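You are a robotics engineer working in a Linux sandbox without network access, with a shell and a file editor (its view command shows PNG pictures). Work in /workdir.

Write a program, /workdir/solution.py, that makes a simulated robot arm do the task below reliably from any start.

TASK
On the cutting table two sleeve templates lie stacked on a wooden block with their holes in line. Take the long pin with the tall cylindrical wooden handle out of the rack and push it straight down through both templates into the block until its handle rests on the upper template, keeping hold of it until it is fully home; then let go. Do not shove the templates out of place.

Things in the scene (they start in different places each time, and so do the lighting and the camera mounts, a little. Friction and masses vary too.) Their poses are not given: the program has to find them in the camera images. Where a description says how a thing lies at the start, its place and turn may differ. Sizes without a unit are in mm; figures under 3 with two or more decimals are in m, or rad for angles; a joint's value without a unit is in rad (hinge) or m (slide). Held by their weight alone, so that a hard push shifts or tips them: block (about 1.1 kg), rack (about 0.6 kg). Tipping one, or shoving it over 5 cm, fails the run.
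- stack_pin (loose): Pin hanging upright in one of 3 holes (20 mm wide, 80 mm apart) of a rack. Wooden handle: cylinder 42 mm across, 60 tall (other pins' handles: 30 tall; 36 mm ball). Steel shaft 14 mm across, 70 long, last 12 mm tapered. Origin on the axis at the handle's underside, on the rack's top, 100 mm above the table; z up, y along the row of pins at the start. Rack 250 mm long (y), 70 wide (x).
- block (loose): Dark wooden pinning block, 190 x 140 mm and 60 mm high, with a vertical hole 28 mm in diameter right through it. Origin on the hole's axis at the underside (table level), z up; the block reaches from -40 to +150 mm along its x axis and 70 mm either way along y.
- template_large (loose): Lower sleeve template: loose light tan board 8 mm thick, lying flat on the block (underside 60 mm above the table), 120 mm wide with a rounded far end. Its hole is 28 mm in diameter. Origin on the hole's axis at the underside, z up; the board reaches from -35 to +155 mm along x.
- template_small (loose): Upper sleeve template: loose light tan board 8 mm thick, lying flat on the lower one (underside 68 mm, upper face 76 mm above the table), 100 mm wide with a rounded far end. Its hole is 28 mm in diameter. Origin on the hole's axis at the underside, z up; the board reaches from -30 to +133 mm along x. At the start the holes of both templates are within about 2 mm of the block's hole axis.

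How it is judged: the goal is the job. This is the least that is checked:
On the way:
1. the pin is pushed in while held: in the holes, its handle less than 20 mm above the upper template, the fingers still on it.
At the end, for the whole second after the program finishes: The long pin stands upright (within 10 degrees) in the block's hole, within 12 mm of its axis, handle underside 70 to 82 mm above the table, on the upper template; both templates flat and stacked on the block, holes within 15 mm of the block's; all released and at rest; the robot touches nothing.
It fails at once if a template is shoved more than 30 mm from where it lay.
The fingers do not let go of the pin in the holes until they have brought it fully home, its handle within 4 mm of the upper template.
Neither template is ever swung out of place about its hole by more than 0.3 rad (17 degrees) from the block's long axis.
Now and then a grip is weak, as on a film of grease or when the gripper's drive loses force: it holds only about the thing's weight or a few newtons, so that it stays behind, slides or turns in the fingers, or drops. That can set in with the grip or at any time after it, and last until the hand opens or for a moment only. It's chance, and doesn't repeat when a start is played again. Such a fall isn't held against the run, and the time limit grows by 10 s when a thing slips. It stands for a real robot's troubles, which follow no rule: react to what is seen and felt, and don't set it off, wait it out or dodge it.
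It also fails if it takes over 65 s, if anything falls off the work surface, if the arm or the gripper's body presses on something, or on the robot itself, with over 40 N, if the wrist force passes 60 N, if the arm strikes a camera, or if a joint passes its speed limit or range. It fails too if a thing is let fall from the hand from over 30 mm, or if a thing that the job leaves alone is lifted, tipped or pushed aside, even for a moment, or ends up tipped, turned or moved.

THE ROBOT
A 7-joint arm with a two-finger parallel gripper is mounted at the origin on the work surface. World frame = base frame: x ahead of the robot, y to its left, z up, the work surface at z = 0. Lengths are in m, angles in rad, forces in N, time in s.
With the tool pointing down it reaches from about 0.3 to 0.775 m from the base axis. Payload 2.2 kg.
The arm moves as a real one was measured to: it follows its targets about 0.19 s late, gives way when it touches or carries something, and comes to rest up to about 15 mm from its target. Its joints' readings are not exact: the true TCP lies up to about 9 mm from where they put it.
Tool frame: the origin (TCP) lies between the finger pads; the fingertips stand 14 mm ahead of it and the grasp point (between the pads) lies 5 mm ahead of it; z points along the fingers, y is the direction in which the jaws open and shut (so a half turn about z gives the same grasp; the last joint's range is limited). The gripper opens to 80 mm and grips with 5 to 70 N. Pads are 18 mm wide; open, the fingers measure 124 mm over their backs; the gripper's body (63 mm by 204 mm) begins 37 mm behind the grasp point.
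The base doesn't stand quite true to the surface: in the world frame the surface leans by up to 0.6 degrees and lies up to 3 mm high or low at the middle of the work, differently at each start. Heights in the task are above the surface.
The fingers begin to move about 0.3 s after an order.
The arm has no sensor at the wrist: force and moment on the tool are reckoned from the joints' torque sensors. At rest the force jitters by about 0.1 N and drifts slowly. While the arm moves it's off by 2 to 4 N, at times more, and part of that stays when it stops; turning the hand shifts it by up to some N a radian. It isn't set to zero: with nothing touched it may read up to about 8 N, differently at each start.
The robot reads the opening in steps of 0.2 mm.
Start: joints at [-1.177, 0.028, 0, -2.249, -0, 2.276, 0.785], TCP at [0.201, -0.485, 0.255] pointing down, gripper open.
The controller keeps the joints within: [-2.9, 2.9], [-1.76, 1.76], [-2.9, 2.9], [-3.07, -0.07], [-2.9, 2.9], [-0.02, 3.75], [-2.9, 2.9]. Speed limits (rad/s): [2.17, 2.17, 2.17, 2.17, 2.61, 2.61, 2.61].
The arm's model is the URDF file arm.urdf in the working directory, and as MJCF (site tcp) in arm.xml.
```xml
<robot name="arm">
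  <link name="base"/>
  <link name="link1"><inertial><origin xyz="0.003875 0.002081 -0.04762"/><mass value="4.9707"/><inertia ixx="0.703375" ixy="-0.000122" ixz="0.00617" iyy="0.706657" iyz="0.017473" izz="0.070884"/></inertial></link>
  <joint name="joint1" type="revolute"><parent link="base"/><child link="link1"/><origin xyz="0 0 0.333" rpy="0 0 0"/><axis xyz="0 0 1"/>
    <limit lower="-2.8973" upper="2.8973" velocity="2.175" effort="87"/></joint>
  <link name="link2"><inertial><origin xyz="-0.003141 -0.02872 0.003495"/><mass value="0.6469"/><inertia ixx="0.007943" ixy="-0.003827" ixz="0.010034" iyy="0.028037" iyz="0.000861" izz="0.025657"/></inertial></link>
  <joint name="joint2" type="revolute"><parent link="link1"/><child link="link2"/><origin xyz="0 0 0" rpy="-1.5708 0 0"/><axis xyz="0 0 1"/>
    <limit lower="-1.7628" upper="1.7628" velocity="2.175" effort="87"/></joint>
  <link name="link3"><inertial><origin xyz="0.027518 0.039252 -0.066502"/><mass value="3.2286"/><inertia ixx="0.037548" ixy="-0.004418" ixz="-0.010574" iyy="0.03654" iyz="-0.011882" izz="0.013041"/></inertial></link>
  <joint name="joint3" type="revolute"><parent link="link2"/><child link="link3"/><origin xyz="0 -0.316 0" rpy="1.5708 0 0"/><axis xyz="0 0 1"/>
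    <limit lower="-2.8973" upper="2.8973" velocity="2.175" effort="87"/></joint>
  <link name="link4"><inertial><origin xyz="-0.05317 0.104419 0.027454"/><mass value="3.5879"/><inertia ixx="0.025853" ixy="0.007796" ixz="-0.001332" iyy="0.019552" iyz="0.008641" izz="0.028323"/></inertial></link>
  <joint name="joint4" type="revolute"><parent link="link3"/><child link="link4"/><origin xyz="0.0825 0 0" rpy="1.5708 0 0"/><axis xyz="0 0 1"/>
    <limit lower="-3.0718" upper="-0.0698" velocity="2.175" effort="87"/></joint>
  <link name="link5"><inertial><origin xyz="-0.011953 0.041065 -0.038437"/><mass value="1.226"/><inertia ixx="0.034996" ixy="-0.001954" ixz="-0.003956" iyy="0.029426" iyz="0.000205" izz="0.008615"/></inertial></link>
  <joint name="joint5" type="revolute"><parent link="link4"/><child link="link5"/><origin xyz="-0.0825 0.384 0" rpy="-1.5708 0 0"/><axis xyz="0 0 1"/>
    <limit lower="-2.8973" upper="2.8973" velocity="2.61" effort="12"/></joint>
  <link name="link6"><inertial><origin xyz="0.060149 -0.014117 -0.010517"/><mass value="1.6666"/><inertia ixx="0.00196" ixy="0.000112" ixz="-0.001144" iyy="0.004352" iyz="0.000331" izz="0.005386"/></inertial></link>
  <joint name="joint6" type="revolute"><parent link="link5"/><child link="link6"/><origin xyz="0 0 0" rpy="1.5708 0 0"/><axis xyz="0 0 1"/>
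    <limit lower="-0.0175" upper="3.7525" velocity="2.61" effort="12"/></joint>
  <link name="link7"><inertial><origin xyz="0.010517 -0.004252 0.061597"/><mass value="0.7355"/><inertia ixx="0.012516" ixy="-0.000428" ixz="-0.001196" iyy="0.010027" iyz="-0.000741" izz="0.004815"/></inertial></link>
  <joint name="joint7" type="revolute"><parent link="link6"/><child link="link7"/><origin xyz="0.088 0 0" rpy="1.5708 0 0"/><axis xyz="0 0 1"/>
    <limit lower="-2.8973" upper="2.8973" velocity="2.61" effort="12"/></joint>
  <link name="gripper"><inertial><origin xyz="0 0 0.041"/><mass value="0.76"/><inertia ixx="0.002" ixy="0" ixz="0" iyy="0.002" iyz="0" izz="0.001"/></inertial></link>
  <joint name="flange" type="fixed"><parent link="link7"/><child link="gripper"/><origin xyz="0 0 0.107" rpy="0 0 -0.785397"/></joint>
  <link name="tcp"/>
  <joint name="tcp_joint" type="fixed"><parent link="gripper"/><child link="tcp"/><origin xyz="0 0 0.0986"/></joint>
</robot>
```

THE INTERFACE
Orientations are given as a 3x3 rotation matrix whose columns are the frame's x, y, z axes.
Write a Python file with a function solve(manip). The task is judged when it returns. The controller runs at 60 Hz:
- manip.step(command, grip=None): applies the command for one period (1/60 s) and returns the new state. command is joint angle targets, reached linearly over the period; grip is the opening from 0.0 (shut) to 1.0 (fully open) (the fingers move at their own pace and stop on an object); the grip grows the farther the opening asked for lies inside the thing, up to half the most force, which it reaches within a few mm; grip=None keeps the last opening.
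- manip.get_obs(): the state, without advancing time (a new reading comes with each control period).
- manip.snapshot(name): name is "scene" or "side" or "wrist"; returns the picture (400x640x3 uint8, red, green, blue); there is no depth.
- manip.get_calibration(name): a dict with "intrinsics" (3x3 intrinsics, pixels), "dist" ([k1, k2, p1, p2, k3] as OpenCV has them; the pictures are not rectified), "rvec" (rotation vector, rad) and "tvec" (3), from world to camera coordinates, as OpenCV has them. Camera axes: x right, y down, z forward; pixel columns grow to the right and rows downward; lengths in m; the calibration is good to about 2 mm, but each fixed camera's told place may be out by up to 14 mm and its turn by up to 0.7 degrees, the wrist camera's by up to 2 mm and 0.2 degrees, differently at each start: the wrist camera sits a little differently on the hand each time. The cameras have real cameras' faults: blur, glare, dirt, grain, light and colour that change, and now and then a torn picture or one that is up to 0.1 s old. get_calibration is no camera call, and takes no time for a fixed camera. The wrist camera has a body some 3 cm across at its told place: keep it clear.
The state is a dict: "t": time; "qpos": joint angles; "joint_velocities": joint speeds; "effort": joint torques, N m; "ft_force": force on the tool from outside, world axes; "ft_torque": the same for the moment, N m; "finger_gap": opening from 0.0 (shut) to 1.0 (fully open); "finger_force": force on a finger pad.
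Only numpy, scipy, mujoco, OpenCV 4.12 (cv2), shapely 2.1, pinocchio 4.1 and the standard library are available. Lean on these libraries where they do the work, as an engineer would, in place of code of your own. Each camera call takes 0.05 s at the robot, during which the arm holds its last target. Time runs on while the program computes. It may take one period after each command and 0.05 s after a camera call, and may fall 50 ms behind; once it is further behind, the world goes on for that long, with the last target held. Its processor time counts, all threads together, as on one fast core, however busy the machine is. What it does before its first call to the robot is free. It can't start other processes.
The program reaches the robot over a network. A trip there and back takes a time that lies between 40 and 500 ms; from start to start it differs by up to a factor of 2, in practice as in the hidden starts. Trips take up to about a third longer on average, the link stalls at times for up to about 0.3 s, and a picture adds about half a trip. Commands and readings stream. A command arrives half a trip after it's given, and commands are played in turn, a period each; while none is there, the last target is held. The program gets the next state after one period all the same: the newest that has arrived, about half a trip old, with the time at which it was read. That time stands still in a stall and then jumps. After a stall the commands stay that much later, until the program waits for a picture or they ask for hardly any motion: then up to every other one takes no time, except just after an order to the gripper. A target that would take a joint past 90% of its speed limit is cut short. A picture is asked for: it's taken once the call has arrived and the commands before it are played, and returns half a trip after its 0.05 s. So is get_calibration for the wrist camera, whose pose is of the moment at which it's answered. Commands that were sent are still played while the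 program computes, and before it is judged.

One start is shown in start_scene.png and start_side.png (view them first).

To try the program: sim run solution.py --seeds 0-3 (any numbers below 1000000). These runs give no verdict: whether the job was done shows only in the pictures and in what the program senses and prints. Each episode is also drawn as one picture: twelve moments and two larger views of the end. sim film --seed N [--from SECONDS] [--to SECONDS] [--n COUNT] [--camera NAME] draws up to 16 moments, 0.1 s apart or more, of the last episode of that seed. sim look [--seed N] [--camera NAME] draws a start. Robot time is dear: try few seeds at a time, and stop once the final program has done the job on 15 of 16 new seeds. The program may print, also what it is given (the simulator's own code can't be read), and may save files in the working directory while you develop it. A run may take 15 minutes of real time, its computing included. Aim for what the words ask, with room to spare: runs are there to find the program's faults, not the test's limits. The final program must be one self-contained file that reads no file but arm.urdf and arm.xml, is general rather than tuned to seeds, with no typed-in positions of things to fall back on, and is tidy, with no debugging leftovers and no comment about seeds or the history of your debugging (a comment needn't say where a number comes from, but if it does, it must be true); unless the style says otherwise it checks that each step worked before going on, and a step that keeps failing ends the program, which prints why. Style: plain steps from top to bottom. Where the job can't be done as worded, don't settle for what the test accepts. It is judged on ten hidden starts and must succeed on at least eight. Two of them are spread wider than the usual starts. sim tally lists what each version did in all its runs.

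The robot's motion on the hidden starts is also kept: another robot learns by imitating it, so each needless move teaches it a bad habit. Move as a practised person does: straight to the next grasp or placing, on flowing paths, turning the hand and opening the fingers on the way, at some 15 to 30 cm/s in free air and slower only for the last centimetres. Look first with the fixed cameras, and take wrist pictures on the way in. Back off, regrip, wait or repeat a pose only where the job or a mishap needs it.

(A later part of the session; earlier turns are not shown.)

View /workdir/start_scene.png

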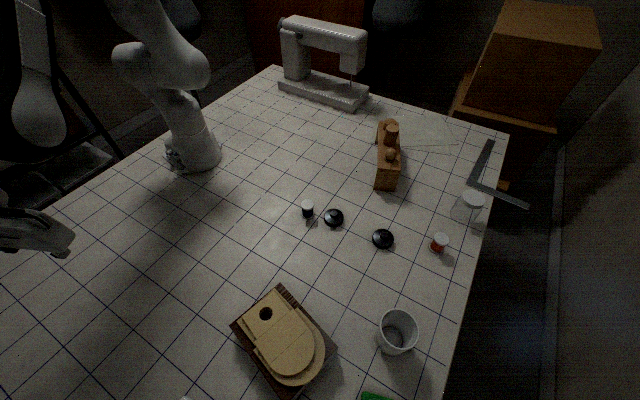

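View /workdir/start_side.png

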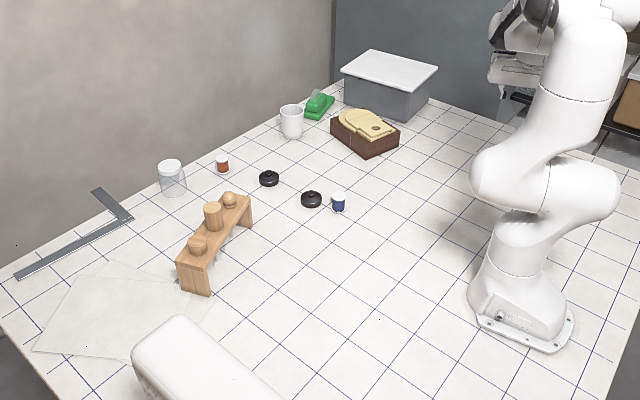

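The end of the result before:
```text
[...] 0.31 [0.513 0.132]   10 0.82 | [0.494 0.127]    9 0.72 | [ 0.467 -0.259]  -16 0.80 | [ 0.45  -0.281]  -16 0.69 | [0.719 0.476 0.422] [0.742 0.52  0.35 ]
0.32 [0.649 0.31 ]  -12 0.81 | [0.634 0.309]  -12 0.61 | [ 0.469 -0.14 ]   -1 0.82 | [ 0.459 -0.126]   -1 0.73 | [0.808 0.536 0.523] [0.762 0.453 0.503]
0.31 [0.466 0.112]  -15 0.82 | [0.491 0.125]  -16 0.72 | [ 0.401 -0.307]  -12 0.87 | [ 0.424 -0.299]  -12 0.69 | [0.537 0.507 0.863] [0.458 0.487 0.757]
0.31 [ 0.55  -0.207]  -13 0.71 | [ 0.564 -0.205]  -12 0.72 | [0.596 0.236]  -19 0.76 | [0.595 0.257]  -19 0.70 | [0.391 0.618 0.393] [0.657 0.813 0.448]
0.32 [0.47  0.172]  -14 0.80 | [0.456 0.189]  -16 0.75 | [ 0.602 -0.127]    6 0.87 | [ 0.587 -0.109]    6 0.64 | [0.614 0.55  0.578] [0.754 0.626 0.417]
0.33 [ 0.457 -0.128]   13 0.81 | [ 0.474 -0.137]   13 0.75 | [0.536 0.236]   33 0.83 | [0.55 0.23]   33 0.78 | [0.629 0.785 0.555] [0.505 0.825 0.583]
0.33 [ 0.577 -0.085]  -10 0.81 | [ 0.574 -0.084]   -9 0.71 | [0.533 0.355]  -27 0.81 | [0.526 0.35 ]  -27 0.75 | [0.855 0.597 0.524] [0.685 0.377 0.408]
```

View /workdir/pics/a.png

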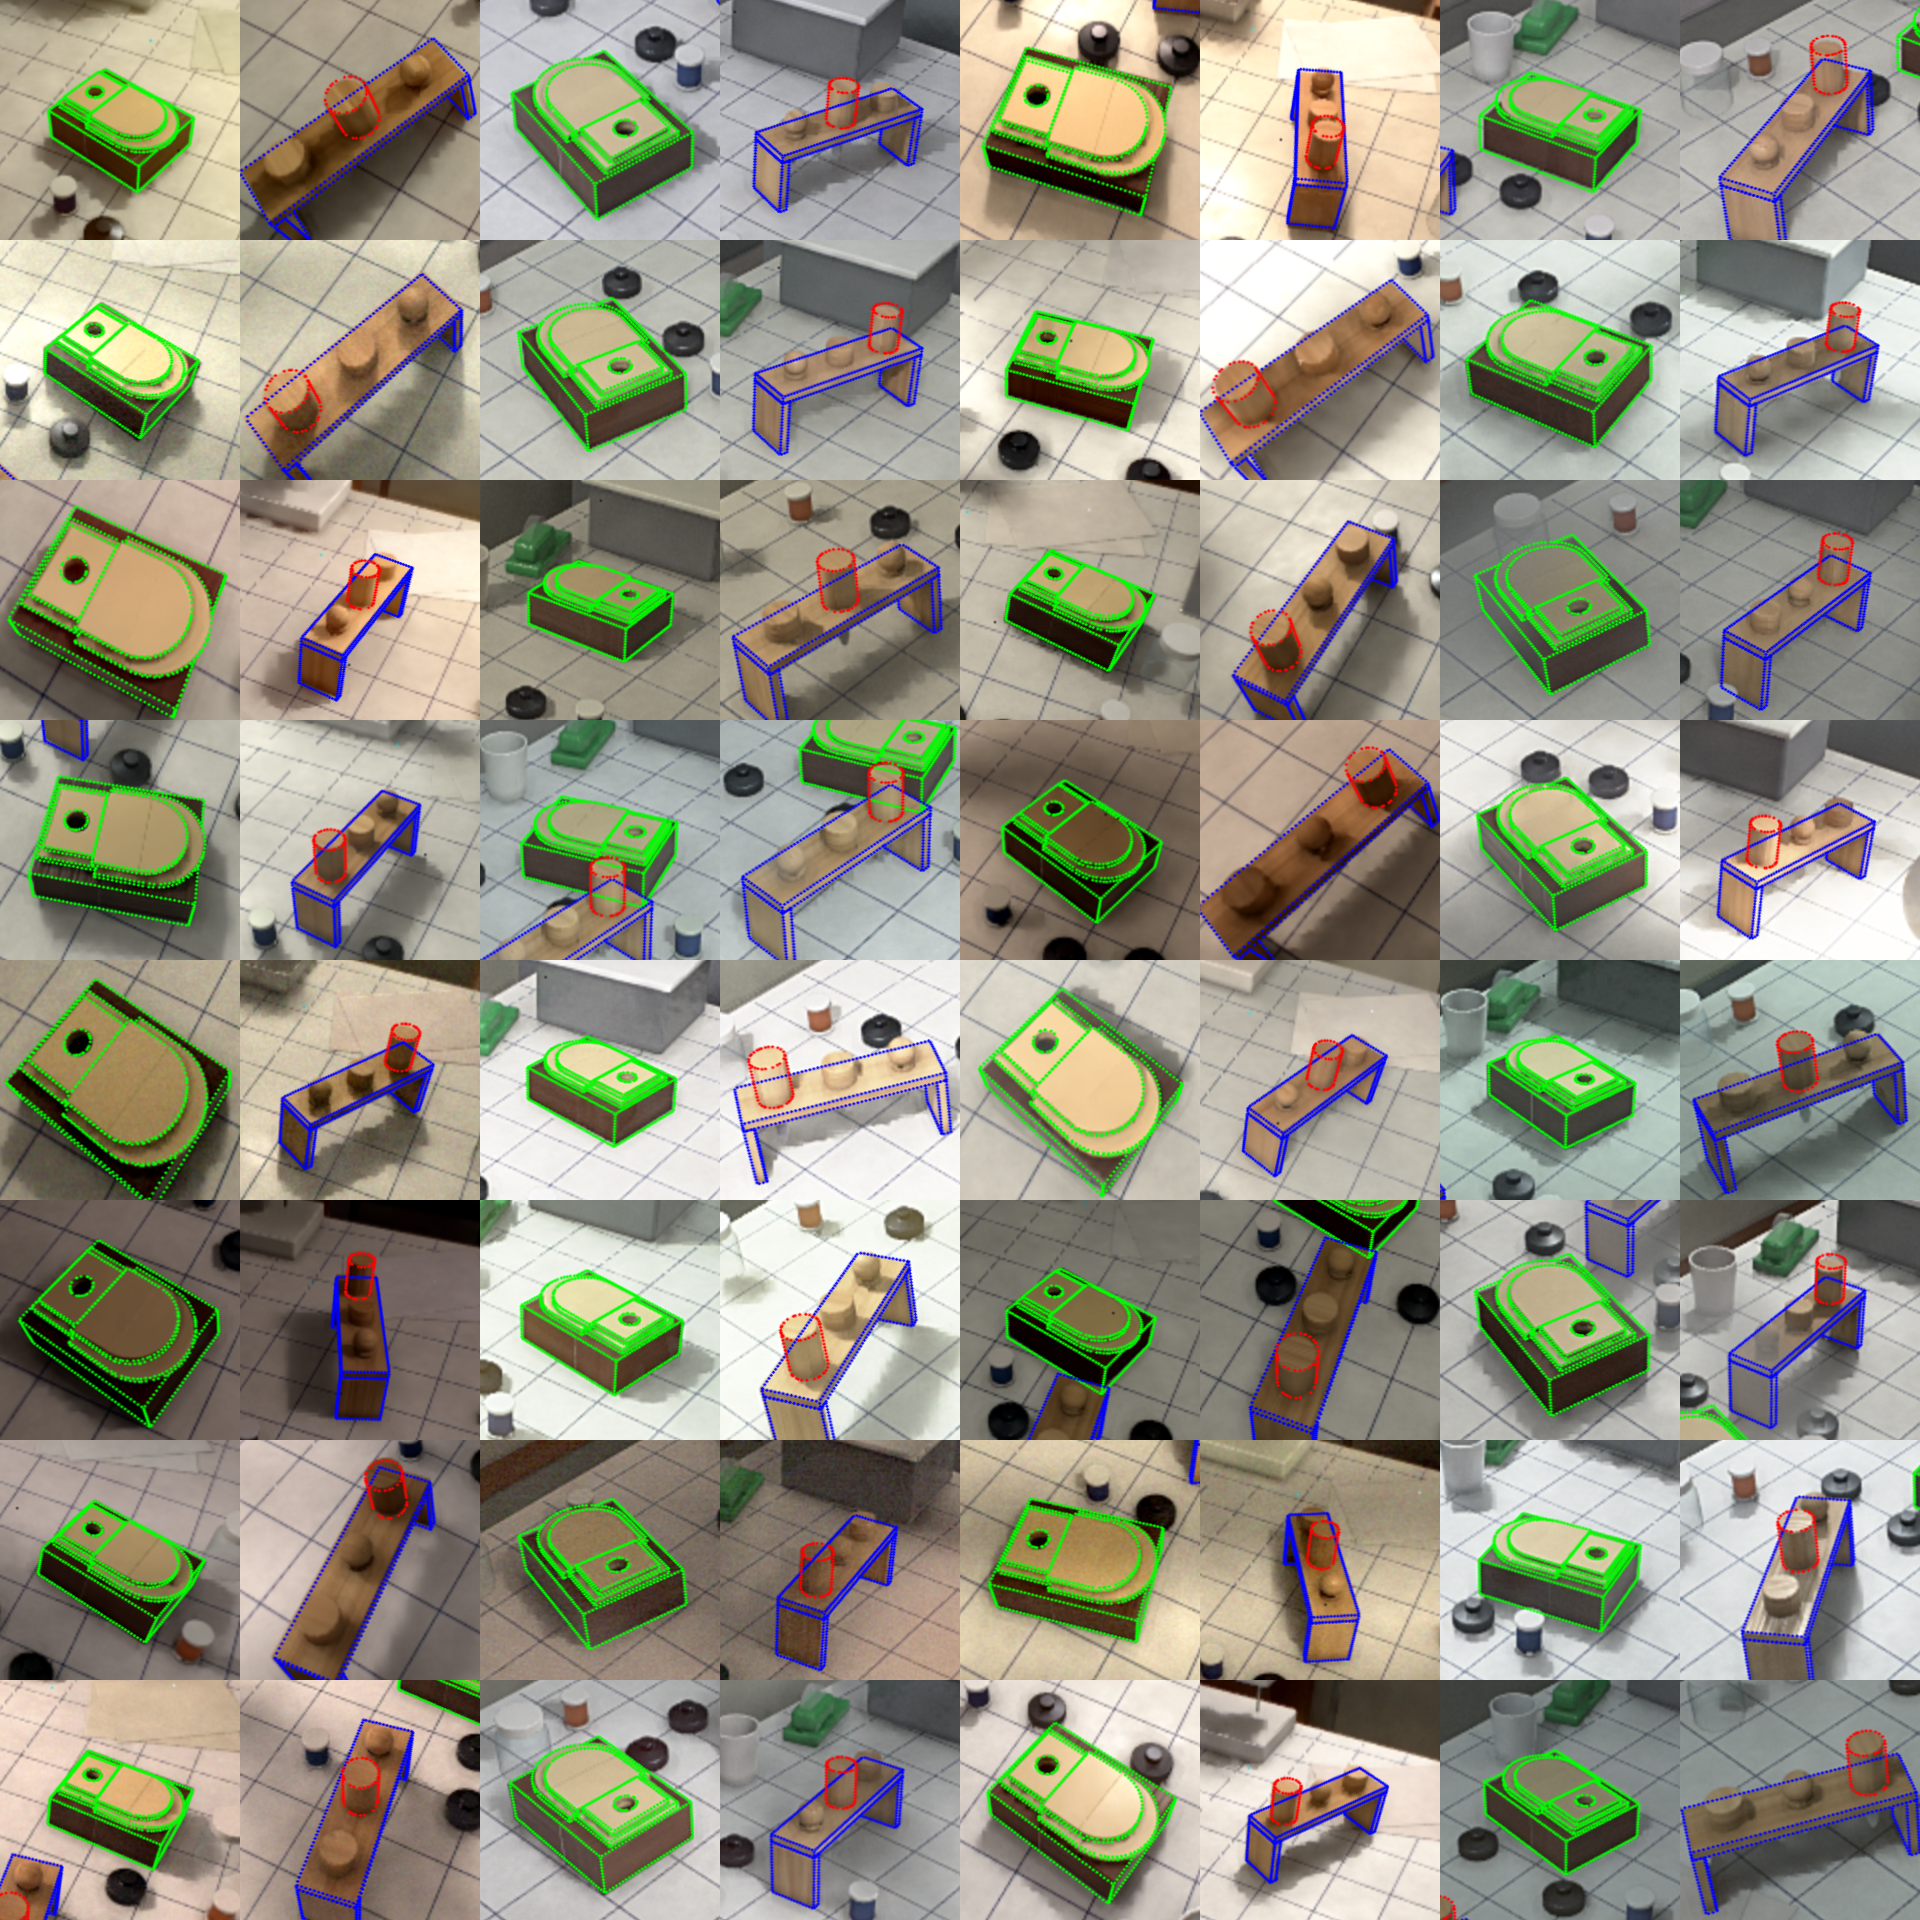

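```bash
cd /workdir; cat > dev/p1_tail.py <<'E'
import mujoco,pickle,time
M=mujoco.MjModel.from_xml_path('arm.xml');Dd=mujoco.MjData(M)
def fk(q):
    Dd.qpos[:]=q;mujoco.mj_kinematics(M,Dd);return frame(Dd.site_xpos[0],Dd.site_xmat[0].reshape(3,3))
def ik(T,q):
    q=q.copy();J=np.zeros((6,7))
    for _ in range(3):
        C=fk(q);mujoco.mj_comPos(M,Dd);mujoco.mj_jacSite(M,Dd,J[:3],J[3:],0)
        e=np.r_[T[:3,3]-C[:3,3],cv2.Rodrigues(T[:3,:3]@C[:3,:3].T)[0].ravel()]
        n=np.zeros(7);n[2]=-0.05*q[2]
        q+=n+J.T@np.linalg.solve(J@J.T+1e-5*np.eye(6),e-J@n)
    return q
def solve(m):
    log=[];pics=[]
    V=[];raw={}
    for c in ['scene','side']:
        raw[c]=[m.snapshot(c)];raw[c+'_cal']=m.get_calibration(c);V.append(View(raw[c][0],raw[c+'_cal']))
    s,r,e=survey(V);stack=mean_pose(s);rack=mean_pose(r);pin=slot_pose(rack,np.argmax(sum(e))-1)
    st={'q':m.get_obs()['qpos'].copy()}
    def step(q,g=None):
        st['q']=q;o=m.step(q,g);log.append((q,o))
    def go(p,R,g=None,v=.2):
        A=fk(st['q']);w=Rotation.from_matrix(R@A[:3,:3].T).as_rotvec()
        n=int(60*max(.6,np.linalg.norm(p-A[:3,3])/v))
        for i in range(1,n+1):
            u=i/n;u=u**3*(10-15*u+6*u*u)
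            step(ik(frame(A[:3,3]+u*(p-A[:3,3]),turn(u*w)@A[:3,:3]),st['q']),g)
        for i in range(50): step(st['q'])
    def pic():
        im=m.snapshot('wrist');o=m.get_obs();pics.append((im,m.get_calibration('wrist'),o,len(log)))
    R=rack[:3,:3]@np.diag([1,-1,-1])
    go(pin[:3,3]+.13*Z,R,.85);pic()
    go(pin[:3,3]+.10*Z,R);pic()
    go(pin[:3,3]+.10*Z+.005*X+.005*Y,R)
    go(stack[:3,3]+.15*Z,stack[:3,:3]@np.diag([1,-1,-1]));pic()
    pickle.dump(dict(log=log,pics=pics,stack=stack,rack=rack,pin=pin,**raw),open('data/p1_%d.pkl'%(time.time()*1000),'wb'))
E
cat dev/vis.py dev/p1_tail.py > dev/p1.py; sim run dev/p1.py --seeds 20-22
cat > dev/t2.py <<'E'
import sys;sys.path.insert(0,'dev')
from p1 import *
import glob
np.set_printoptions(precision=1,suppress=True,linewidth=200)
rows=[]
for f in sorted(glob.glob('data/p1_*')):
    d=pickle.load(open(f,'rb'));rows.append(np.hstack([p[0] for p in d['pics']]))
    print(f)
    for i,(q,o) in list(enumerate(d['log']))[::10]:
        A=fk(q);B=fk(o['qpos'])
        print(i,'%.2f'%o['t'],A[:3,3]*1e3,(B-A)[:3,3]*1e3,(o['qpos']-q)*1e3,o['ft_force'])
cv2.imwrite('pics/a.png',np.vstack(rows)[...,::-1])
E
python3 dev/t2.py
```

View /workdir/pics/a.png

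```text
seed 20: ran (13.1 s, 0.33 s of it while the program computed)
  peaks (forces smoothed over 0.04 s; joint_speed as a share of its limit): {'wrist_N': 1.19, 'joint_speed': 0.41}
seed 21: ran (12.22 s, 0.33 s of it while the program computed)
  peaks (forces smoothed over 0.04 s; joint_speed as a share of its limit): {'wrist_N': 1.28, 'joint_speed': 0.34}
seed 22: ran (14.77 s, 0.33 s of it while the program computed)
  peaks (forces smoothed over 0.04 s; joint_speed as a share of its limit): {'wrist_N': 1.32, 'joint_speed': 0.43}
seed 20 drawn, picture: /workdir/pics/film_19_20.png
seed 21 drawn, picture: /workdir/pics/film_19_21.png
seed 22 drawn, picture: /workdir/pics/film_19_22.png
3 run
data/p1_1799214558039.pkl
0 0.85 [ 201.2 -484.3  252.5] [-0. -0.  0.] [-0.  0.  0.  0. -0.  0. -0.] [-3.5  1.2 -0.6]
10 1.02 [ 202.6 -482.9  252.4] [-1.3 -1.4  0.1] [-2.1  2.  -1.3  2.8  0.  -0.8 -0.8] [-3.4  1.2 -0.8]
20 1.18 [ 209.4 -475.7  251.9] [-8.3 -8.5 -0.1] [-13.9  13.1  -7.   16.7   0.1  -4.9  -4.8] [-3.2  1.6 -0.6]
30 1.35 [ 224.7 -459.7  250.9] [-23.3 -23.6  -0.4] [-42.3  35.2 -17.5  44.2  -0.2 -13.3 -14.2] [-2.9  1.7  1. ]
40 1.51 [ 249.  -434.2  249.3] [-42.6 -44.9  -0.8] [-83.6  63.6 -30.1  79.1  -1.7 -25.1 -31.2] [-2.1  1.8  0.4]
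50 1.68 [ 281.8 -399.9  247. ] [-60.1 -66.8  -2.7] [-133.3   89.2  -36.9  106.7   -4.5  -37.9  -55.8] [-2.9  0.9  2.2]
60 1.85 [ 320.9 -358.9  244.4] [-72.2 -83.1  -3.1] [-180.3   88.6  -36.5  105.5   -7.5  -45.7  -74.9] [-4.   0.6  0.2]
70 2.02 [ 363.5 -314.2  241.5] [-80.4 -93.5  -1.7] [-220.4   59.8  -30.2   74.1   -8.7  -44.1  -88.5] [-3.6  1.4 -0. ]
80 2.18 [ 406.5 -269.2  238.6] [-83.5 -96.2  -0.5] [-243.7   13.5  -17.5   21.8   -6.5  -37.   -93.2] [-4.5  1.6 -0.1]
90 2.34 [ 446.6 -227.2  235.9] [-83.5 -93.9   0.3] [-251.1  -34.5   -1.5  -34.3   -1.6  -26.5  -88.6] [-3.1  1.7 -0.9]
100 2.52 [ 480.8 -191.4  233.6] [-76.5 -78.6   2.6] [-224.3  -81.8   15.1  -88.9    3.3  -12.6  -69.2] [-3.4  2.1 -0.4]
110 2.68 [ 506.9 -164.   231.9] [-68.1 -60.    3.6] [-188.4 -108.5   29.3 -123.7    5.9    0.8  -47.3] [-2.5  2.5 -0.3]
120 2.85 [ 524.  -146.1  230.7] [-52.5 -40.1   3.2] [-149.3 -100.3   44.4 -118.8    5.9    7.9  -27.1] [-2.2  3.3 -0.2]
130 3.02 [ 532.4 -137.3  230.1] [-33.9 -21.1   1. ] [-106.7  -70.1   50.3  -89.     4.3   11.9  -13.3] [-3.2  2.4  0. ]
140 3.18 [ 534.5 -135.1  230. ] [-17.4  -6.4  -1.8] [-66.3 -35.8  45.7 -53.    2.4  13.   -7. ] [-4.   2.5  0.1]
150 3.34 [ 534.5 -135.   230. ] [-7.6  0.9 -3.8] [-35.8 -13.3  33.1 -28.8   1.9  13.   -6.2] [-4.   1.6 -0.2]
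160 3.51 [ 534.5 -135.   230. ] [-4.   2.3 -4.5] [-18.8  -3.9  20.3 -18.4   1.9  13.   -6.2] [-3.9  3.7  0.3]
170 3.68 [ 534.5 -135.   230. ] [-3.7  1.2 -4.4] [-15.4  -2.8  15.3 -16.8   1.9  13.   -6.2] [-4.   3.5 -0.5]
180 3.84 [ 534.5 -135.   230. ] [-3.7  0.7 -4.3] [-15.4  -2.8  14.5 -16.6   1.9  13.   -6.2] [-4.7  3.4  0.2]
190 4.02 [ 534.5 -135.   230. ] [-3.7  0.8 -4.3] [-15.3  -2.8  14.5 -16.6   1.9  13.   -6.2] [-4.5  3.2  0. ]
200 4.63 [ 534.5 -135.   228.4] [-3.7  0.8 -2.7] [-19.4  -5.4  18.7 -15.3   1.1   9.2  -5.7] [-4.6  3.4  0.3]
210 4.81 [ 534.5 -135.   216.6] [-3.7  0.8  9.1] [-22.4 -24.5  21.7  -6.4   0.6 -18.8  -5.3] [-4.5  3.5  0.2]
220 4.97 [ 534.5 -135.   203.1] [-3.9  0.8 21.7] [-20.8 -45.7  20.    2.3   0.4 -50.4  -5.2] [-3.2  4.1  0.7]
230 5.13 [ 534.5 -135.   200. ] [-4.5  1.  17.9] [-18.3 -38.   17.6   4.1   0.2 -53.7  -5. ] [-2.   3.3  2.3]
240 5.30 [ 534.5 -135.   200. ] [-3.2  0.7  4.9] [-16.4 -10.7  15.7   4.1   0.2 -31.1  -5. ] [-3.4  1.5 -0.4]
250 5.47 [ 534.5 -135.   200. ] [-2.8  0.5 -3.7] [-15.6   7.1  14.7   4.1   0.2 -17.9  -5. ] [-2.9  3.4 -0.8]
260 5.64 [ 534.5 -135.   200. ] [-2.7  0.5 -4.3] [-15.5   8.3  14.6   4.1   0.2 -16.6  -5. ] [-2.4  3.6  0.5]
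270 5.81 [ 534.5 -135.   200. ] [-2.7  0.5 -4.2] [-15.4   8.3  14.6   4.1   0.2 -16.3  -5. ] [-2.6  3.7  0.2]
280 6.43 [ 534.5 -135.   200. ] [-2.7  0.5 -4.2] [-15.4   8.3  14.7   4.1   0.2 -16.2  -5. ] [-2.9  3.3 -0.2]
290 6.60 [ 535.4 -134.2  200. ] [-3.5 -0.4 -4.2] [-17.1   6.7  14.4   1.9   0.3 -15.5  -7. ] [-3.1  3.1 -0.1]
300 6.77 [ 537.8 -131.8  200. ] [-5.9 -2.8 -4.2] [-21.3   2.2  13.4  -4.6   0.5 -13.6 -12.4] [-3.4  3.  -0.1]
310 6.93 [ 539.4 -130.2  200. ] [-7.3 -3.7 -4.2] [-23.6  -0.9  13.5  -9.    0.5 -12.  -16. ] [-2.3  2.   0.3]
320 7.10 [ 539.5 -130.   200. ] [-6.7 -1.5 -4.2] [-20.   -1.1  14.   -9.2   0.4 -11.5 -15.1] [-1.5 -0.2  1.3]
330 7.26 [ 539.5 -130.   200. ] [-5.8  0.7 -3.8] [-15.7  -1.1  14.   -8.3   0.4 -11.5 -12.2] [-2.3  1.8 -1.3]
340 7.43 [ 539.5 -130.   200. ] [-5.5  1.2 -3.6] [-14.6  -1.1  13.9  -7.8   0.4 -11.5 -11.5] [-1.6  0.7 -1.3]
350 7.60 [ 539.5 -130.   200. ] [-5.5  1.  -3.6] [-14.6  -1.1  13.5  -7.8   0.4 -11.5 -11.5] [-2.   0.4 -0.2]
360 7.77 [ 539.5 -130.   200. ] [-5.5  0.9 -3.6] [-14.6  -1.1  13.4  -7.8   0.4 -11.5 -11.4] [-1.9  0.4 -0. ]
370 7.93 [ 539.4 -129.7  200. ] [-5.4  0.6 -3.6] [-15.3  -0.6  13.6  -7.2   0.3 -11.6 -11.7] [-1.9  0.5 -0.2]
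380 8.10 [ 537.5 -121.9  200.6] [-3.5 -7.2 -4.2] [-24.6   9.7   9.9   5.7   1.3 -14.3 -18.7] [-2.1  0.5 -0.2]
390 8.27 [531.7 -98.1 202.5] [  2.3 -30.7  -6.1] [-54.2  39.7  -0.6  42.5   3.5 -21.  -40.5] [-1.8  0.6 -0.4]
400 8.43 [521.8 -57.  205.7] [ 13.5 -66.6  -9.3] [-102.1   86.2  -16.6   96.8    5.   -28.9  -76.2] [-2.1  0.5 -0. ]
410 8.60 [508.6  -2.6 210. ] [  26.9 -101.3  -15.2] [-152.9  131.4  -34.   139.9    4.3  -32.1 -115.1] [-1.6 -0.6  0.4]
420 8.77 [494.   57.5 214.7] [  36.  -120.6  -19.4] [-198.4  141.1  -36.8  136.8    1.9  -24.1 -143.7] [-1.3  0.3  0.6]
430 8.93 [480.2 114.5 219.1] [  38.5 -120.3  -19.1] [-223.2  112.6  -23.2   96.     0.2  -13.2 -151.6] [-1.9  0.2 -0.5]
440 9.10 [469.1 160.3 222.7] [  34.  -103.   -16.3] [-215.9   68.6   -1.    44.6    0.1   -2.4 -135.2] [-2.6  0.7  0.3]
450 9.27 [462.  189.4 225. ] [ 24.9 -73.6 -13. ] [-177.4   34.5   21.2    8.9    0.5    6.   -99.5] [-1.7  0.2  0.1]
460 9.43 [459.1 201.4 225.9] [ 14.1 -39.  -10.3] [-123.6   21.    40.3   -1.6    0.5    9.9  -56.4] [-1.9  3.3  0. ]
470 9.60 [458.8 202.8 226. ] [  3.4 -10.6  -9.6] [-73.2  18.9  50.6  -2.6   0.3  10.3 -21. ] [-3.2  0.7 -0.5]
480 9.77 [458.8 202.8 226. ] [-1.2  0.6 -9.4] [-31.7  18.9  33.3  -2.    0.3  10.3  -7.9] [-4.7  2.2 -1.7]
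490 9.93 [458.8 202.8 226. ] [-0.7  0.3 -9.1] [-17.1  18.9  18.   -1.3   0.3  10.3  -7.5] [-2.6  2.3 -1. ]
500 10.10 [458.8 202.8 226. ] [ 0.1 -1.4 -9.1] [-16.7  18.9  13.9  -1.2   0.3  10.3  -7.5] [-3.   3.2  0.5]
510 10.27 [458.8 202.8 226. ] [ 0.1 -1.6 -9.1] [-16.7  18.9  13.5  -1.2   0.3  10.3  -7.5] [-3.1  3.4  0.1]
data/p1_1799214559037.pkl
0 0.82 [ 201.2 -484.3  252.5] [ 0. -0.  0.] [ 0. -0.  0.  0.  0.  0. -0.] [ 4.2 -1.8 -0.2]
10 0.97 [ 201.7 -483.4  252.4] [-0.5 -0.9  0. ] [-0.9  1.7 -0.5  2.3  0.  -0.6  1.1] [ 4.  -1.6 -0.1]
20 1.15 [ 204.2 -478.6  252.3] [-3.  -5.5 -0.5] [-6.2 12.3 -3.2 14.4  0.1 -3.6  7.4] [ 3.1 -1.   0.2]
30 1.31 [ 210.  -467.3  251.8] [ -9.  -16.2  -1.3] [-20.   34.8  -8.3  41.   -0.  -10.2  21.6] [ 3.3 -2.  -0.1]
40 1.48 [ 219.8 -448.2  251.1] [-16.7 -32.4  -2.6] [-40.5  70.1 -15.6  81.6  -0.8 -20.3  44.4] [ 2.5 -1.2  2.4]
50 1.65 [ 234.  -420.7  250.1] [-23.3 -50.6  -5.5] [-66.5 113.7 -20.6 127.   -3.  -32.6  64.8] [ 3.  -1.2  1.7]
60 1.81 [ 252.4 -385.1  248.8] [-30.9 -69.2  -6.1] [-102.7  148.9  -23.7  164.5   -7.1  -43.9   81.2] [ 1.4 -2.1  1.1]
70 1.98 [ 274.6 -342.1  247.1] [-37.3 -85.5  -5.1] [-144.4  167.1  -25.3  181.6  -13.7  -46.3   89.3] [ 1.5 -2.2  1.3]
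80 2.15 [ 299.8 -293.2  245.3] [-41.7 -96.8  -4. ] [-186.3  164.6  -25.4  173.2  -22.1  -42.3   87.5] [ 2.  -1.8  1.1]
90 2.32 [ 327.2 -240.1  243.3] [ -45.8 -105.9   -3.2] [-229.6  143.7  -24.6  146.4  -30.9  -37.8   80. ] [ 1.7 -2.9  1.6]
100 2.48 [ 355.7 -184.9  241.2] [ -48.6 -110.9   -2.5] [-264.4  100.1  -21.   100.5  -35.4  -35.6   69.5] [ 2.4 -2.9  0.7]
110 2.65 [ 384.2 -129.7  239.2] [ -50.  -111.1   -1.6] [-282.9   39.1  -13.1   41.7  -29.   -35.8   60.1] [ 3.4 -3.8 -0.6]
120 2.82 [411.6 -76.6 237.2] [ -50.3 -107.5   -0.7] [-281.1  -25.4   -1.7  -19.8  -18.3  -34.6   58.5] [ 1.2 -1.7  1. ]
130 2.98 [436.8 -27.7 235.3] [ -50.6 -100.     1.2] [-261.   -86.3   10.7  -78.9   -8.1  -28.4   65.2] [-0.2 -4.1  2.1]
140 3.14 [459.   15.3 233.7] [-53.3 -91.    2.8] [-235.  -137.5   22.7 -134.2    1.7  -15.2   75.6] [-0.4 -5.7  0.7]
150 3.32 [477.4  51.  232.4] [-48.9 -74.5   3.9] [-193.7 -150.9   36.1 -154.2    9.2   -3.3   81.6] [ 2.3 -6.5  1.1]
160 3.48 [491.6  78.5 231.4] [-42.  -58.5   3.6] [-159.3 -137.7   46.7 -148.4   13.6    4.9   81.2] [ 2.  -3.9  2.1]
170 3.65 [501.4  97.5 230.6] [-33.2 -42.2   2. ] [-122.2 -109.4   46.7 -126.    15.5   11.9   71.4] [ 0.6 -6.6  1.8]
180 3.81 [507.2 108.8 230.2] [-24.4 -27.9   0. ] [-91.  -78.1  43.7 -97.5  15.7  16.8  56.9] [-0.1 -6.4  1.8]
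190 3.98 [509.7 113.6 230. ] [-15.  -13.3  -2.1] [-59.9 -43.4  38.4 -62.1  13.8  19.1  38.8] [ 0.9 -6.1 -0.1]
200 4.14 [510.2 114.5 230. ] [-8.5 -3.9 -3.4] [-39.6 -19.6  33.5 -36.6  12.6  19.5  25.2] [ 1.8 -6.5  2.3]
210 4.32 [510.2 114.5 230. ] [-4.6  0.7 -4.3] [-22.7  -5.7  23.7 -21.4  12.4  19.5  15.8] [ 1.  -5.9  2.4]
220 4.47 [510.2 114.5 230. ] [-3.4  1.1 -4.4] [-16.2  -2.3  17.5 -17.6  12.4  19.5  12. ] [-0.2 -6.1  1.7]
230 4.65 [510.2 114.5 230. ] [-3.1  0.6 -4.4] [-15.3  -2.2  15.7 -17.2  12.4  19.5  10.3] [ 0.2 -7.2  0.8]
240 4.81 [510.2 114.5 230. ] [-3.1  0.5 -4.3] [-15.3  -2.2  15.5 -17.2  12.4  19.5  10. ] [ 0.6 -6.6  0.6]
250 4.98 [510.2 114.5 230. ] [-3.1  0.6 -4.3] [-15.2  -2.2  15.5 -17.2  12.4  19.5  10. ] [ 0.8 -6.7  0.7]
260 5.57 [510.2 114.5 226.9] [-3.1  0.6 -1.2] [-18.1  -7.4  18.4 -14.7  12.2  11.8  10.1] [ 0.5 -6.8  0.9]
270 5.73 [510.2 114.5 213.4] [-3.1  0.6 12.2] [-19.3 -30.8  19.5  -4.7  12.1 -21.6  10.2] [ 0.6 -6.9  0.8]
280 5.89 [510.2 114.5 201.6] [-3.5  0.5 22.1] [-17.9 -48.5  18.2   3.   12.  -50.8  10.2] [ 1.7 -5.6  0.6]
290 6.07 [510.2 114.5 200. ] [-4.   0.4 13.7] [-16.4 -30.9  16.7   3.9  12.  -45.6  10.3] [ 1.4 -4.1  2.3]
300 6.23 [510.2 114.5 200. ] [-2.9  0.5  1.2] [-15.6  -3.2  15.7   3.9  12.  -23.6  10.1] [ 1.2 -4.9  3.2]
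310 6.40 [510.2 114.5 200. ] [-2.8  0.5 -3.9] [-15.3   8.   15.3   3.9  12.  -15.7  10. ] [ 2.3 -5.   1.5]
320 6.57 [510.2 114.5 200. ] [-2.7  0.6 -3.9] [-15.2   8.1  15.3   3.9  12.  -15.1  10. ] [ 2.2 -5.6  2. ]
330 6.73 [510.2 114.5 200. ] [-2.6  0.6 -3.9] [-15.1   8.1  15.3   3.9  12.  -14.9  10. ] [ 2.3 -6.   1.8]
340 7.32 [510.2 114.5 200. ] [-2.7  0.6 -3.9] [-15.2   8.1  15.3   3.8  12.  -14.9   9.9] [ 2.  -6.   1.5]
350 7.47 [511.4 115.8 200. ] [-3.9 -0.7 -3.9] [-16.6   4.3  14.9  -1.4  12.1 -13.5   8.1] [ 2.1 -5.9  1.8]
360 7.65 [513.9 118.3 200. ] [-6.4 -3.1 -3.9] [-19.4  -3.3  14.3 -11.8  12.2 -10.5   4.5] [ 2.2 -5.9  1.5]
370 7.82 [515.1 119.5 200. ] [-7.6 -3.6 -3.8] [-20.   -7.1  14.5 -17.   12.1  -8.5   2.7] [ 1.9 -4.5  2. ]
380 7.98 [515.2 119.5 200. ] [-7.  -1.8 -2.9] [-17.2  -7.1  14.7 -14.6  12.1  -8.4   2.7] [ 2.1 -6.3  0.7]
390 8.15 [515.2 119.5 200. ] [-6.  -0.5 -2.2] [-15.1  -6.2  14.7 -11.7  12.1  -8.4   2.7] [ 2.6 -5.1  0.3]
400 8.31 [515.2 119.5 200. ] [-5.8 -0.4 -2.3] [-14.9  -5.3  14.7 -10.8  12.1  -8.4   2.7] [ 0.2 -5.7  0.3]
410 8.47 [515.2 119.5 200. ] [-5.8 -0.5 -2.5] [-14.9  -4.9  14.5 -10.7  12.1  -8.4   2.7] [ 1.  -6.2  0.5]
420 8.65 [515.2 119.5 200. ] [-5.8 -0.5 -2.5] [-14.9  -4.8  14.5 -10.6  12.1  -8.4   2.7] [ 1.1 -6.4  0.2]
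430 8.82 [515.4 118.6 200.1] [-6.   0.4 -2.5] [-14.3  -4.8  15.6 -10.8  11.9  -8.2   3.1] [ 1.  -6.2  0.2]
440 8.97 [518.2 108.8 200.8] [-8.8 10.3 -3.3] [ -1.9  -5.   22.5 -13.3  10.6  -5.8   6.7] [ 1.  -6.4  0.1]
450 9.14 [525.4  83.  202.8] [-15.7  35.   -5.1] [ 34.8  -7.8  34.1 -23.1   7.9   1.3  15.4] [ 0.8 -6.  -0.5]
460 9.31 [537.3  40.7 205.9] [-25.1  69.3  -7.7] [ 98.6 -19.9  36.  -48.    4.1  15.9  27.6] [ 1.1 -3.9  0.6]
470 9.47 [552.7 -13.9 210.1] [-33.1 100.9  -9.9] [160.  -47.2  30.5 -94.2  -0.7  40.3  38.8] [ 0.9 -2.1  1.9]
480 9.65 [569.6 -73.8 214.6] [-36.1 115.5 -10.9] [ 190.1  -85.3   17.7 -155.    -5.7   74.8   32.9] [-1.2 -3.2 -0.1]
490 9.81 [ 585.6 -130.9  218.9] [-37.5 118.5 -11.1] [ 198.1 -123.5    1.5 -214.9   -9.3  104.8   16. ] [ 0.2 -2.9  1.1]
500 9.98 [ 598.7 -177.4  222.4] [-34.6 100.9  -8.9] [ 171.1 -140.8  -14.6 -238.4   -9.3  112.9   -2.5] [ 0.6 -2.3 -0.4]
510 10.15 [ 607.4 -208.4  224.7] [-29.   74.6  -6.2] [ 133.1 -130.8  -27.1 -220.1   -5.7  104.8  -15.3] [ 0.1 -3.  -0.5]
520 10.31 [ 611.4 -222.6  225.8] [-21.5  43.5  -4.4] [  95.8  -96.2  -40.4 -165.1    0.1   83.2  -24.4] [-0.  -1.9 -0.2]
530 10.47 [ 612.1 -225.   226. ] [-13.1  13.6  -3.8] [ 59.9 -48.9 -47.8 -91.    5.6  54.8 -28.7] [ 0.7 -3.  -0.5]
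540 10.64 [ 612.1 -225.   226. ] [-6.8 -0.2 -4.5] [ 30.2 -17.5 -35.3 -43.5   5.6  37.4 -23.5] [-0.2 -3.2  1.1]
550 10.81 [ 612.1 -225.   226. ] [-3.4 -1.3 -5.1] [ 19.9  -6.3 -24.9 -27.3   5.6  31.7 -17.3] [-1.2 -4.5  1.6]
560 10.98 [ 612.1 -225.   226. ] [-2.3  0.5 -4.9] [ 19.7  -5.2 -21.4 -24.8   5.6  30.2 -13.6] [-0.8 -3.4  0.6]
570 11.14 [ 612.1 -225.   226. ] [-2.1  0.7 -4.8] [ 19.7  -5.2 -21.  -24.4   5.6  29.8 -13.1] [-1.9 -5.5  1.1]
580 11.32 [ 612.1 -225.   226. ] [-2.1  0.7 -4.8] [ 19.7  -5.2 -21.  -24.4   5.6  29.8 -13.1] [-2.  -5.5  1.5]
data/p1_1799214559903.pkl
0 1.09 [ 201.2 -484.3  252.5] [ 0. -0. -0.] [-0.  0.  0.  0.  0.  0. -0.] [-1.2 -3.6 -7.1]
10 1.26 [ 201.6 -483.6  252.5] [-0.3 -0.7  0. ] [-0.7  1.5 -0.4  2.   0.  -0.5 -0. ] [-1.4 -3.6 -7.1]
20 1.43 [ 203.3 -479.5  252.3] [-2.1 -4.8  0.1] [-4.8  9.7 -2.4 12.7  0.  -3.  -0.3] [-1.3 -3.7 -7.1]
30 1.59 [ 207.4 -470.   252. ] [ -6.3 -14.   -0.7] [-15.5  30.7  -6.3  37.2  -0.   -8.8  -1. ] [-2.5 -4.3 -4.9]
40 1.76 [ 214.6 -453.6  251.5] [-13.6 -29.6  -1.3] [-35.3  63.6 -12.2  76.5  -0.6 -17.9  -2.8] [-0.7 -4.  -6.4]
50 1.93 [ 225.  -429.6  250.7] [-21.8 -50.2  -3. ] [-61.6 109.5 -20.1 127.8  -2.3 -29.2  -7.2] [-2.3 -4.7 -5.9]
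60 2.09 [ 238.8 -397.9  249.7] [-29.5 -72.6  -5.5] [-94.8 160.3 -26.9 180.3  -5.9 -40.9 -16.3] [-2.3 -6.  -6.7]
70 2.26 [ 255.8 -358.8  248.4] [-37.1 -93.9  -5.6] [-137.   199.1  -32.2  219.3  -12.2  -49.5  -33.3] [-1.7 -6.4 -6.9]
80 2.42 [ 275.6 -313.3  247. ] [ -44.2 -113.7   -4.5] [-187.7  221.8  -37.5  237.3  -21.8  -48.   -60.2] [-2.3 -4.3 -5.5]
90 2.59 [ 297.8 -262.5  245.3] [ -50.3 -130.5   -3.5] [-245.   225.5  -42.2  231.4  -34.2  -40.9  -90.7] [-3.1 -4.1 -5.4]
100 2.76 [ 321.5 -207.8  243.5] [ -55.  -143.5   -2.7] [-304.2  203.9  -44.8  200.6  -46.8  -34.1 -124.9] [-2.7 -4.9 -6.5]
110 2.92 [ 346.3 -150.9  241.7] [ -58.1 -151.7   -2. ] [-357.2  151.8  -42.9  145.7  -48.3  -32.8 -161.3] [-2. -5. -6.]
120 3.09 [371.2 -93.6 239.8] [ -59.9 -155.1   -1.1] [-393.6   72.3  -33.9   72.1  -37.8  -38.  -190.1] [ 0.1 -5.8 -5.9]
130 3.26 [395.6 -37.6 238. ] [ -60.9 -153.9   -0.1] [-405.7  -20.   -17.1  -10.6  -18.8  -44.4 -201.4] [-1.2 -6.1 -5.7]
140 3.42 [418.6  15.4 236.3] [ -60.8 -148.7    0.9] [-392.6 -104.9    4.2  -89.7    1.7  -44.3 -190.7] [-1.5 -5.2 -7.2]
150 3.59 [439.7  63.7 234.8] [ -62.3 -139.2    2.7] [-359.4 -180.1   25.  -165.7   17.7  -32.1 -161.8] [-2.4 -4.6 -7. ]
160 3.76 [458.1 106.1 233.4] [ -62.7 -125.8    4.3] [-314.5 -226.3   43.  -221.1   30.3  -13.3 -124.1] [-0.9 -4.9 -6.5]
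170 3.92 [473.6 141.6 232.2] [ -59.2 -111.2    5.4] [-274.6 -235.4   59.9 -243.1   38.2    3.6  -88.8] [-0.  -5.5 -7. ]
180 4.09 [485.7 169.5 231.3] [-50.9 -89.4   5. ] [-219.6 -209.    64.7 -229.8   38.7   16.4  -55.4] [-0.6 -5.2 -4.6]
190 4.25 [494.5 189.6 230.7] [-42.4 -72.    3.4] [-174.  -175.2   59.5 -205.4   30.8   26.9  -33.7] [-0.6 -4.1 -6.9]
200 4.42 [500.1 202.5 230.3] [-32.  -52.1   1. ] [-128.6 -130.9   51.4 -165.1   23.6   34.6  -20.3] [-0.7 -5.6 -4.7]
210 4.59 [502.9 209.  230.1] [-21.4 -32.   -1.4] [ -88.2  -84.2   43.3 -117.1   19.1   38.8  -14.5] [-1.1 -5.1 -7.5]
220 4.69 [503.8 211.1 230. ] [-16.1 -22.5  -2.7] [-72.2 -61.5  41.3 -92.5  17.4  40.2 -13.3] [-0.2 -5.  -5.6]
230 4.69 [503.9 211.2 230. ] [-16.2 -22.6  -2.7] [-74.7 -61.8  43.7 -92.8  17.   40.2 -13. ] [-0.2 -5.  -5.6]
240 5.09 [503.9 211.2 230. ] [-4.3 -2.3 -5.2] [-27.9  -8.4  24.2 -29.5  16.   30.6 -13. ] [-1.3 -4.1 -6.9]
250 5.26 [503.9 211.2 230. ] [-3.5 -2.6 -5.1] [-27.   -6.7  22.2 -26.8  15.6  29.4 -13. ] [-1.2 -4.2 -6.8]
260 5.42 [503.9 211.2 230. ] [-2.9 -1.6 -4.6] [-21.4  -5.2  17.9 -23.5  15.5  27.9 -13. ] [-0.6 -4.6 -5.8]
270 5.59 [503.9 211.2 230. ] [-2.7 -0.7 -4.6] [-16.9  -3.8  15.  -21.6  15.6  27.5 -13. ] [-0.5 -5.2 -5.5]
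280 6.46 [503.9 211.2 229.7] [-2.6 -0.8 -4.5] [-17.4  -3.7  15.1 -20.9  15.4  26.7 -12.9] [-0.4 -5.3 -5.1]
290 6.63 [503.9 211.2 221. ] [-2.6 -0.8  4.2] [-19.  -17.7  16.8 -14.3  15.1   6.1 -12.7] [-0.4 -5.4 -5.2]
300 6.80 [503.9 211.2 206.3] [-2.6 -0.8 18.9] [-19.7 -42.6  17.5  -4.2  15.  -28.9 -12.6] [-0.2 -5.4 -5.2]
310 6.96 [503.9 211.2 200. ] [-2.8 -1.  23.8] [-18.9 -51.2  16.6  -0.5  14.9 -43.7 -12.5] [-0.8 -2.5 -4.6]
320 7.13 [503.9 211.2 200. ] [-4.3 -1.6 15.2] [-17.5 -35.   15.2  -0.4  14.9 -42.8 -12.5] [-0.2 -3.  -6. ]
330 7.29 [503.9 211.2 200. ] [-4.  -1.6  3.1] [-16.9 -10.2  14.4  -0.4  14.9 -26.5 -12.5] [-0.6 -4.3 -6.5]
340 7.47 [503.9 211.2 200. ] [-3.8 -1.6 -4.2] [-16.6   4.9  14.   -0.4  14.9 -15.9 -12.5] [-1.3 -3.3 -6.6]
350 7.63 [503.9 211.2 200. ] [-3.7 -1.5 -4.5] [-16.5   5.6  13.9  -0.4  14.9 -15.  -12.5] [-1.2 -3.9 -6.2]
360 7.79 [503.9 211.2 200. ] [-3.7 -1.5 -4.5] [-16.4   5.6  13.9  -0.4  14.9 -14.8 -12.5] [-1.5 -3.3 -6.7]
370 8.67 [504.2 211.6 200. ] [-4.1 -1.9 -4.5] [-16.8   4.3  13.9  -2.2  14.9 -14.2 -12.9] [-1.7 -3.3 -6.4]
380 8.83 [506.4 213.7 200. ] [-6.2 -4.  -4.5] [-18.4  -2.7  13.5 -12.3  15.  -11.2 -15.1] [-2.  -3.3 -6.4]
390 9.00 [508.5 215.8 200. ] [-8.3 -6.1 -4.5] [-20.2  -9.8  13.3 -22.5  15.1  -8.1 -17.1] [-1.7 -3.3 -6.2]
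400 9.17 [508.9 216.2 200. ] [-8.6 -6.  -4.3] [-20.2 -11.1  13.6 -23.8  15.   -7.4 -17.4] [-1.5 -2.6 -5.7]
410 9.33 [508.9 216.2 200. ] [-7.4 -4.3 -2.9] [-18.2 -10.5  13.6 -19.7  15.   -7.4 -17.4] [ 0.9 -3.7 -6.5]
420 9.50 [508.9 216.2 200. ] [-6.  -2.7 -2.3] [-16.5  -7.5  13.6 -14.3  15.   -7.4 -17.4] [ 1.1 -4.4 -6.2]
430 9.67 [508.9 216.2 200. ] [-5.6 -2.4 -2.8] [-16.2  -5.2  13.6 -12.2  15.   -7.4 -17.4] [-0.9 -4.1 -5.9]
440 9.83 [508.9 216.2 200. ] [-5.5 -2.4 -3. ] [-16.2  -4.6  13.5 -11.9  15.   -7.4 -17.5] [-0.9 -3.6 -6. ]
450 9.99 [508.9 216.2 200. ] [-5.4 -2.4 -2.9] [-16.3  -4.5  13.5 -11.7  15.   -7.4 -17.4] [-0.6 -4.  -5.7]
460 10.17 [508.3 212.3 200.3] [-4.9  1.5 -3.2] [-12.    1.1  15.5  -4.6  14.4  -9.   -8.2] [-0.6 -3.9 -5.8]
470 10.33 [506.1 195.4 201.5] [-2.7 18.4 -4.4] [  8.7  24.6  21.9  25.2  12.9 -15.2  31.4] [-0.5 -4.  -5.6]
480 10.50 [501.6 161.7 203.8] [ 2.  51.7 -6.8] [ 53.6  68.5  32.8  78.9  11.4 -25.  111.8] [ 0.1 -3.  -6.7]
490 10.67 [495.1 112.7 207.3] [ 10.2  96.1 -10.3] [124.9 124.7  41.  143.4  10.6 -33.6 230.5] [-0.4 -1.5 -5.4]
500 10.83 [487.3  53.6 211.5] [ 19.7 137.6 -16.9] [205.6 173.4  43.8 187.1  13.1 -36.1 341.3] [-1.2 -1.5 -5.6]
510 11.00 [479.1  -8.3 215.8] [ 27.2 160.  -21.4] [265.1 180.4  42.1 177.9  17.  -26.3 414.1] [-0.4 -3.  -6.8]
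520 11.17 [471.6 -65.  219.8] [ 30.4 160.1 -21.2] [295.9 144.4  27.5 126.7  18.8 -12.8 435.3] [ 0.1 -3.4 -7.8]
530 11.33 [ 465.7 -109.8  223. ] [ 28.1 140.8 -18.3] [292.2  90.    1.2  63.2  15.6  -2.4 400.4] [-1.4 -3.7 -5.6]
540 11.50 [ 461.9 -138.4  225. ] [ 21.9 107.  -14.7] [252.9  44.5 -27.8  15.6  11.3   5.1 315.8] [-0.5 -4.1 -8.3]
550 11.67 [ 460.3 -150.8  225.9] [ 14.5  65.9 -11.3] [188.2  22.4 -50.1  -2.9   9.4   8.7 203.7] [ 0.4 -3.5 -6.6]
560 11.83 [ 460.  -152.5  226. ] [ 6.3 27.6 -9.6] [122.4  17.9 -65.5  -4.1   8.6   9.2  98.1] [ 0.8 -4.9 -6.2]
570 12.00 [ 460.  -152.5  226. ] [ 0.1  5.3 -9.2] [ 63.6  17.7 -54.6  -3.4   8.6   9.3  33.7] [-1.6 -5.5 -8.3]
580 12.17 [ 460.  -152.5  226. ] [-1.  -0.6 -8.4] [ 30.5  17.7 -33.8  -1.6   8.6   9.2  12.7] [-0.8 -1.9 -8. ]
590 12.33 [ 460.  -152.5  226. ] [-0.3  1.  -8.3] [ 22.5  17.7 -22.1  -1.2   8.6   9.3  11.5] [-0.9 -4.2 -6.6]
600 12.49 [ 460.  -152.5  226. ] [ 0.1  2.1 -8.3] [ 22.5  17.7 -19.7  -1.2   8.6   9.2  11.5] [-0.9 -6.4 -6.5]
```

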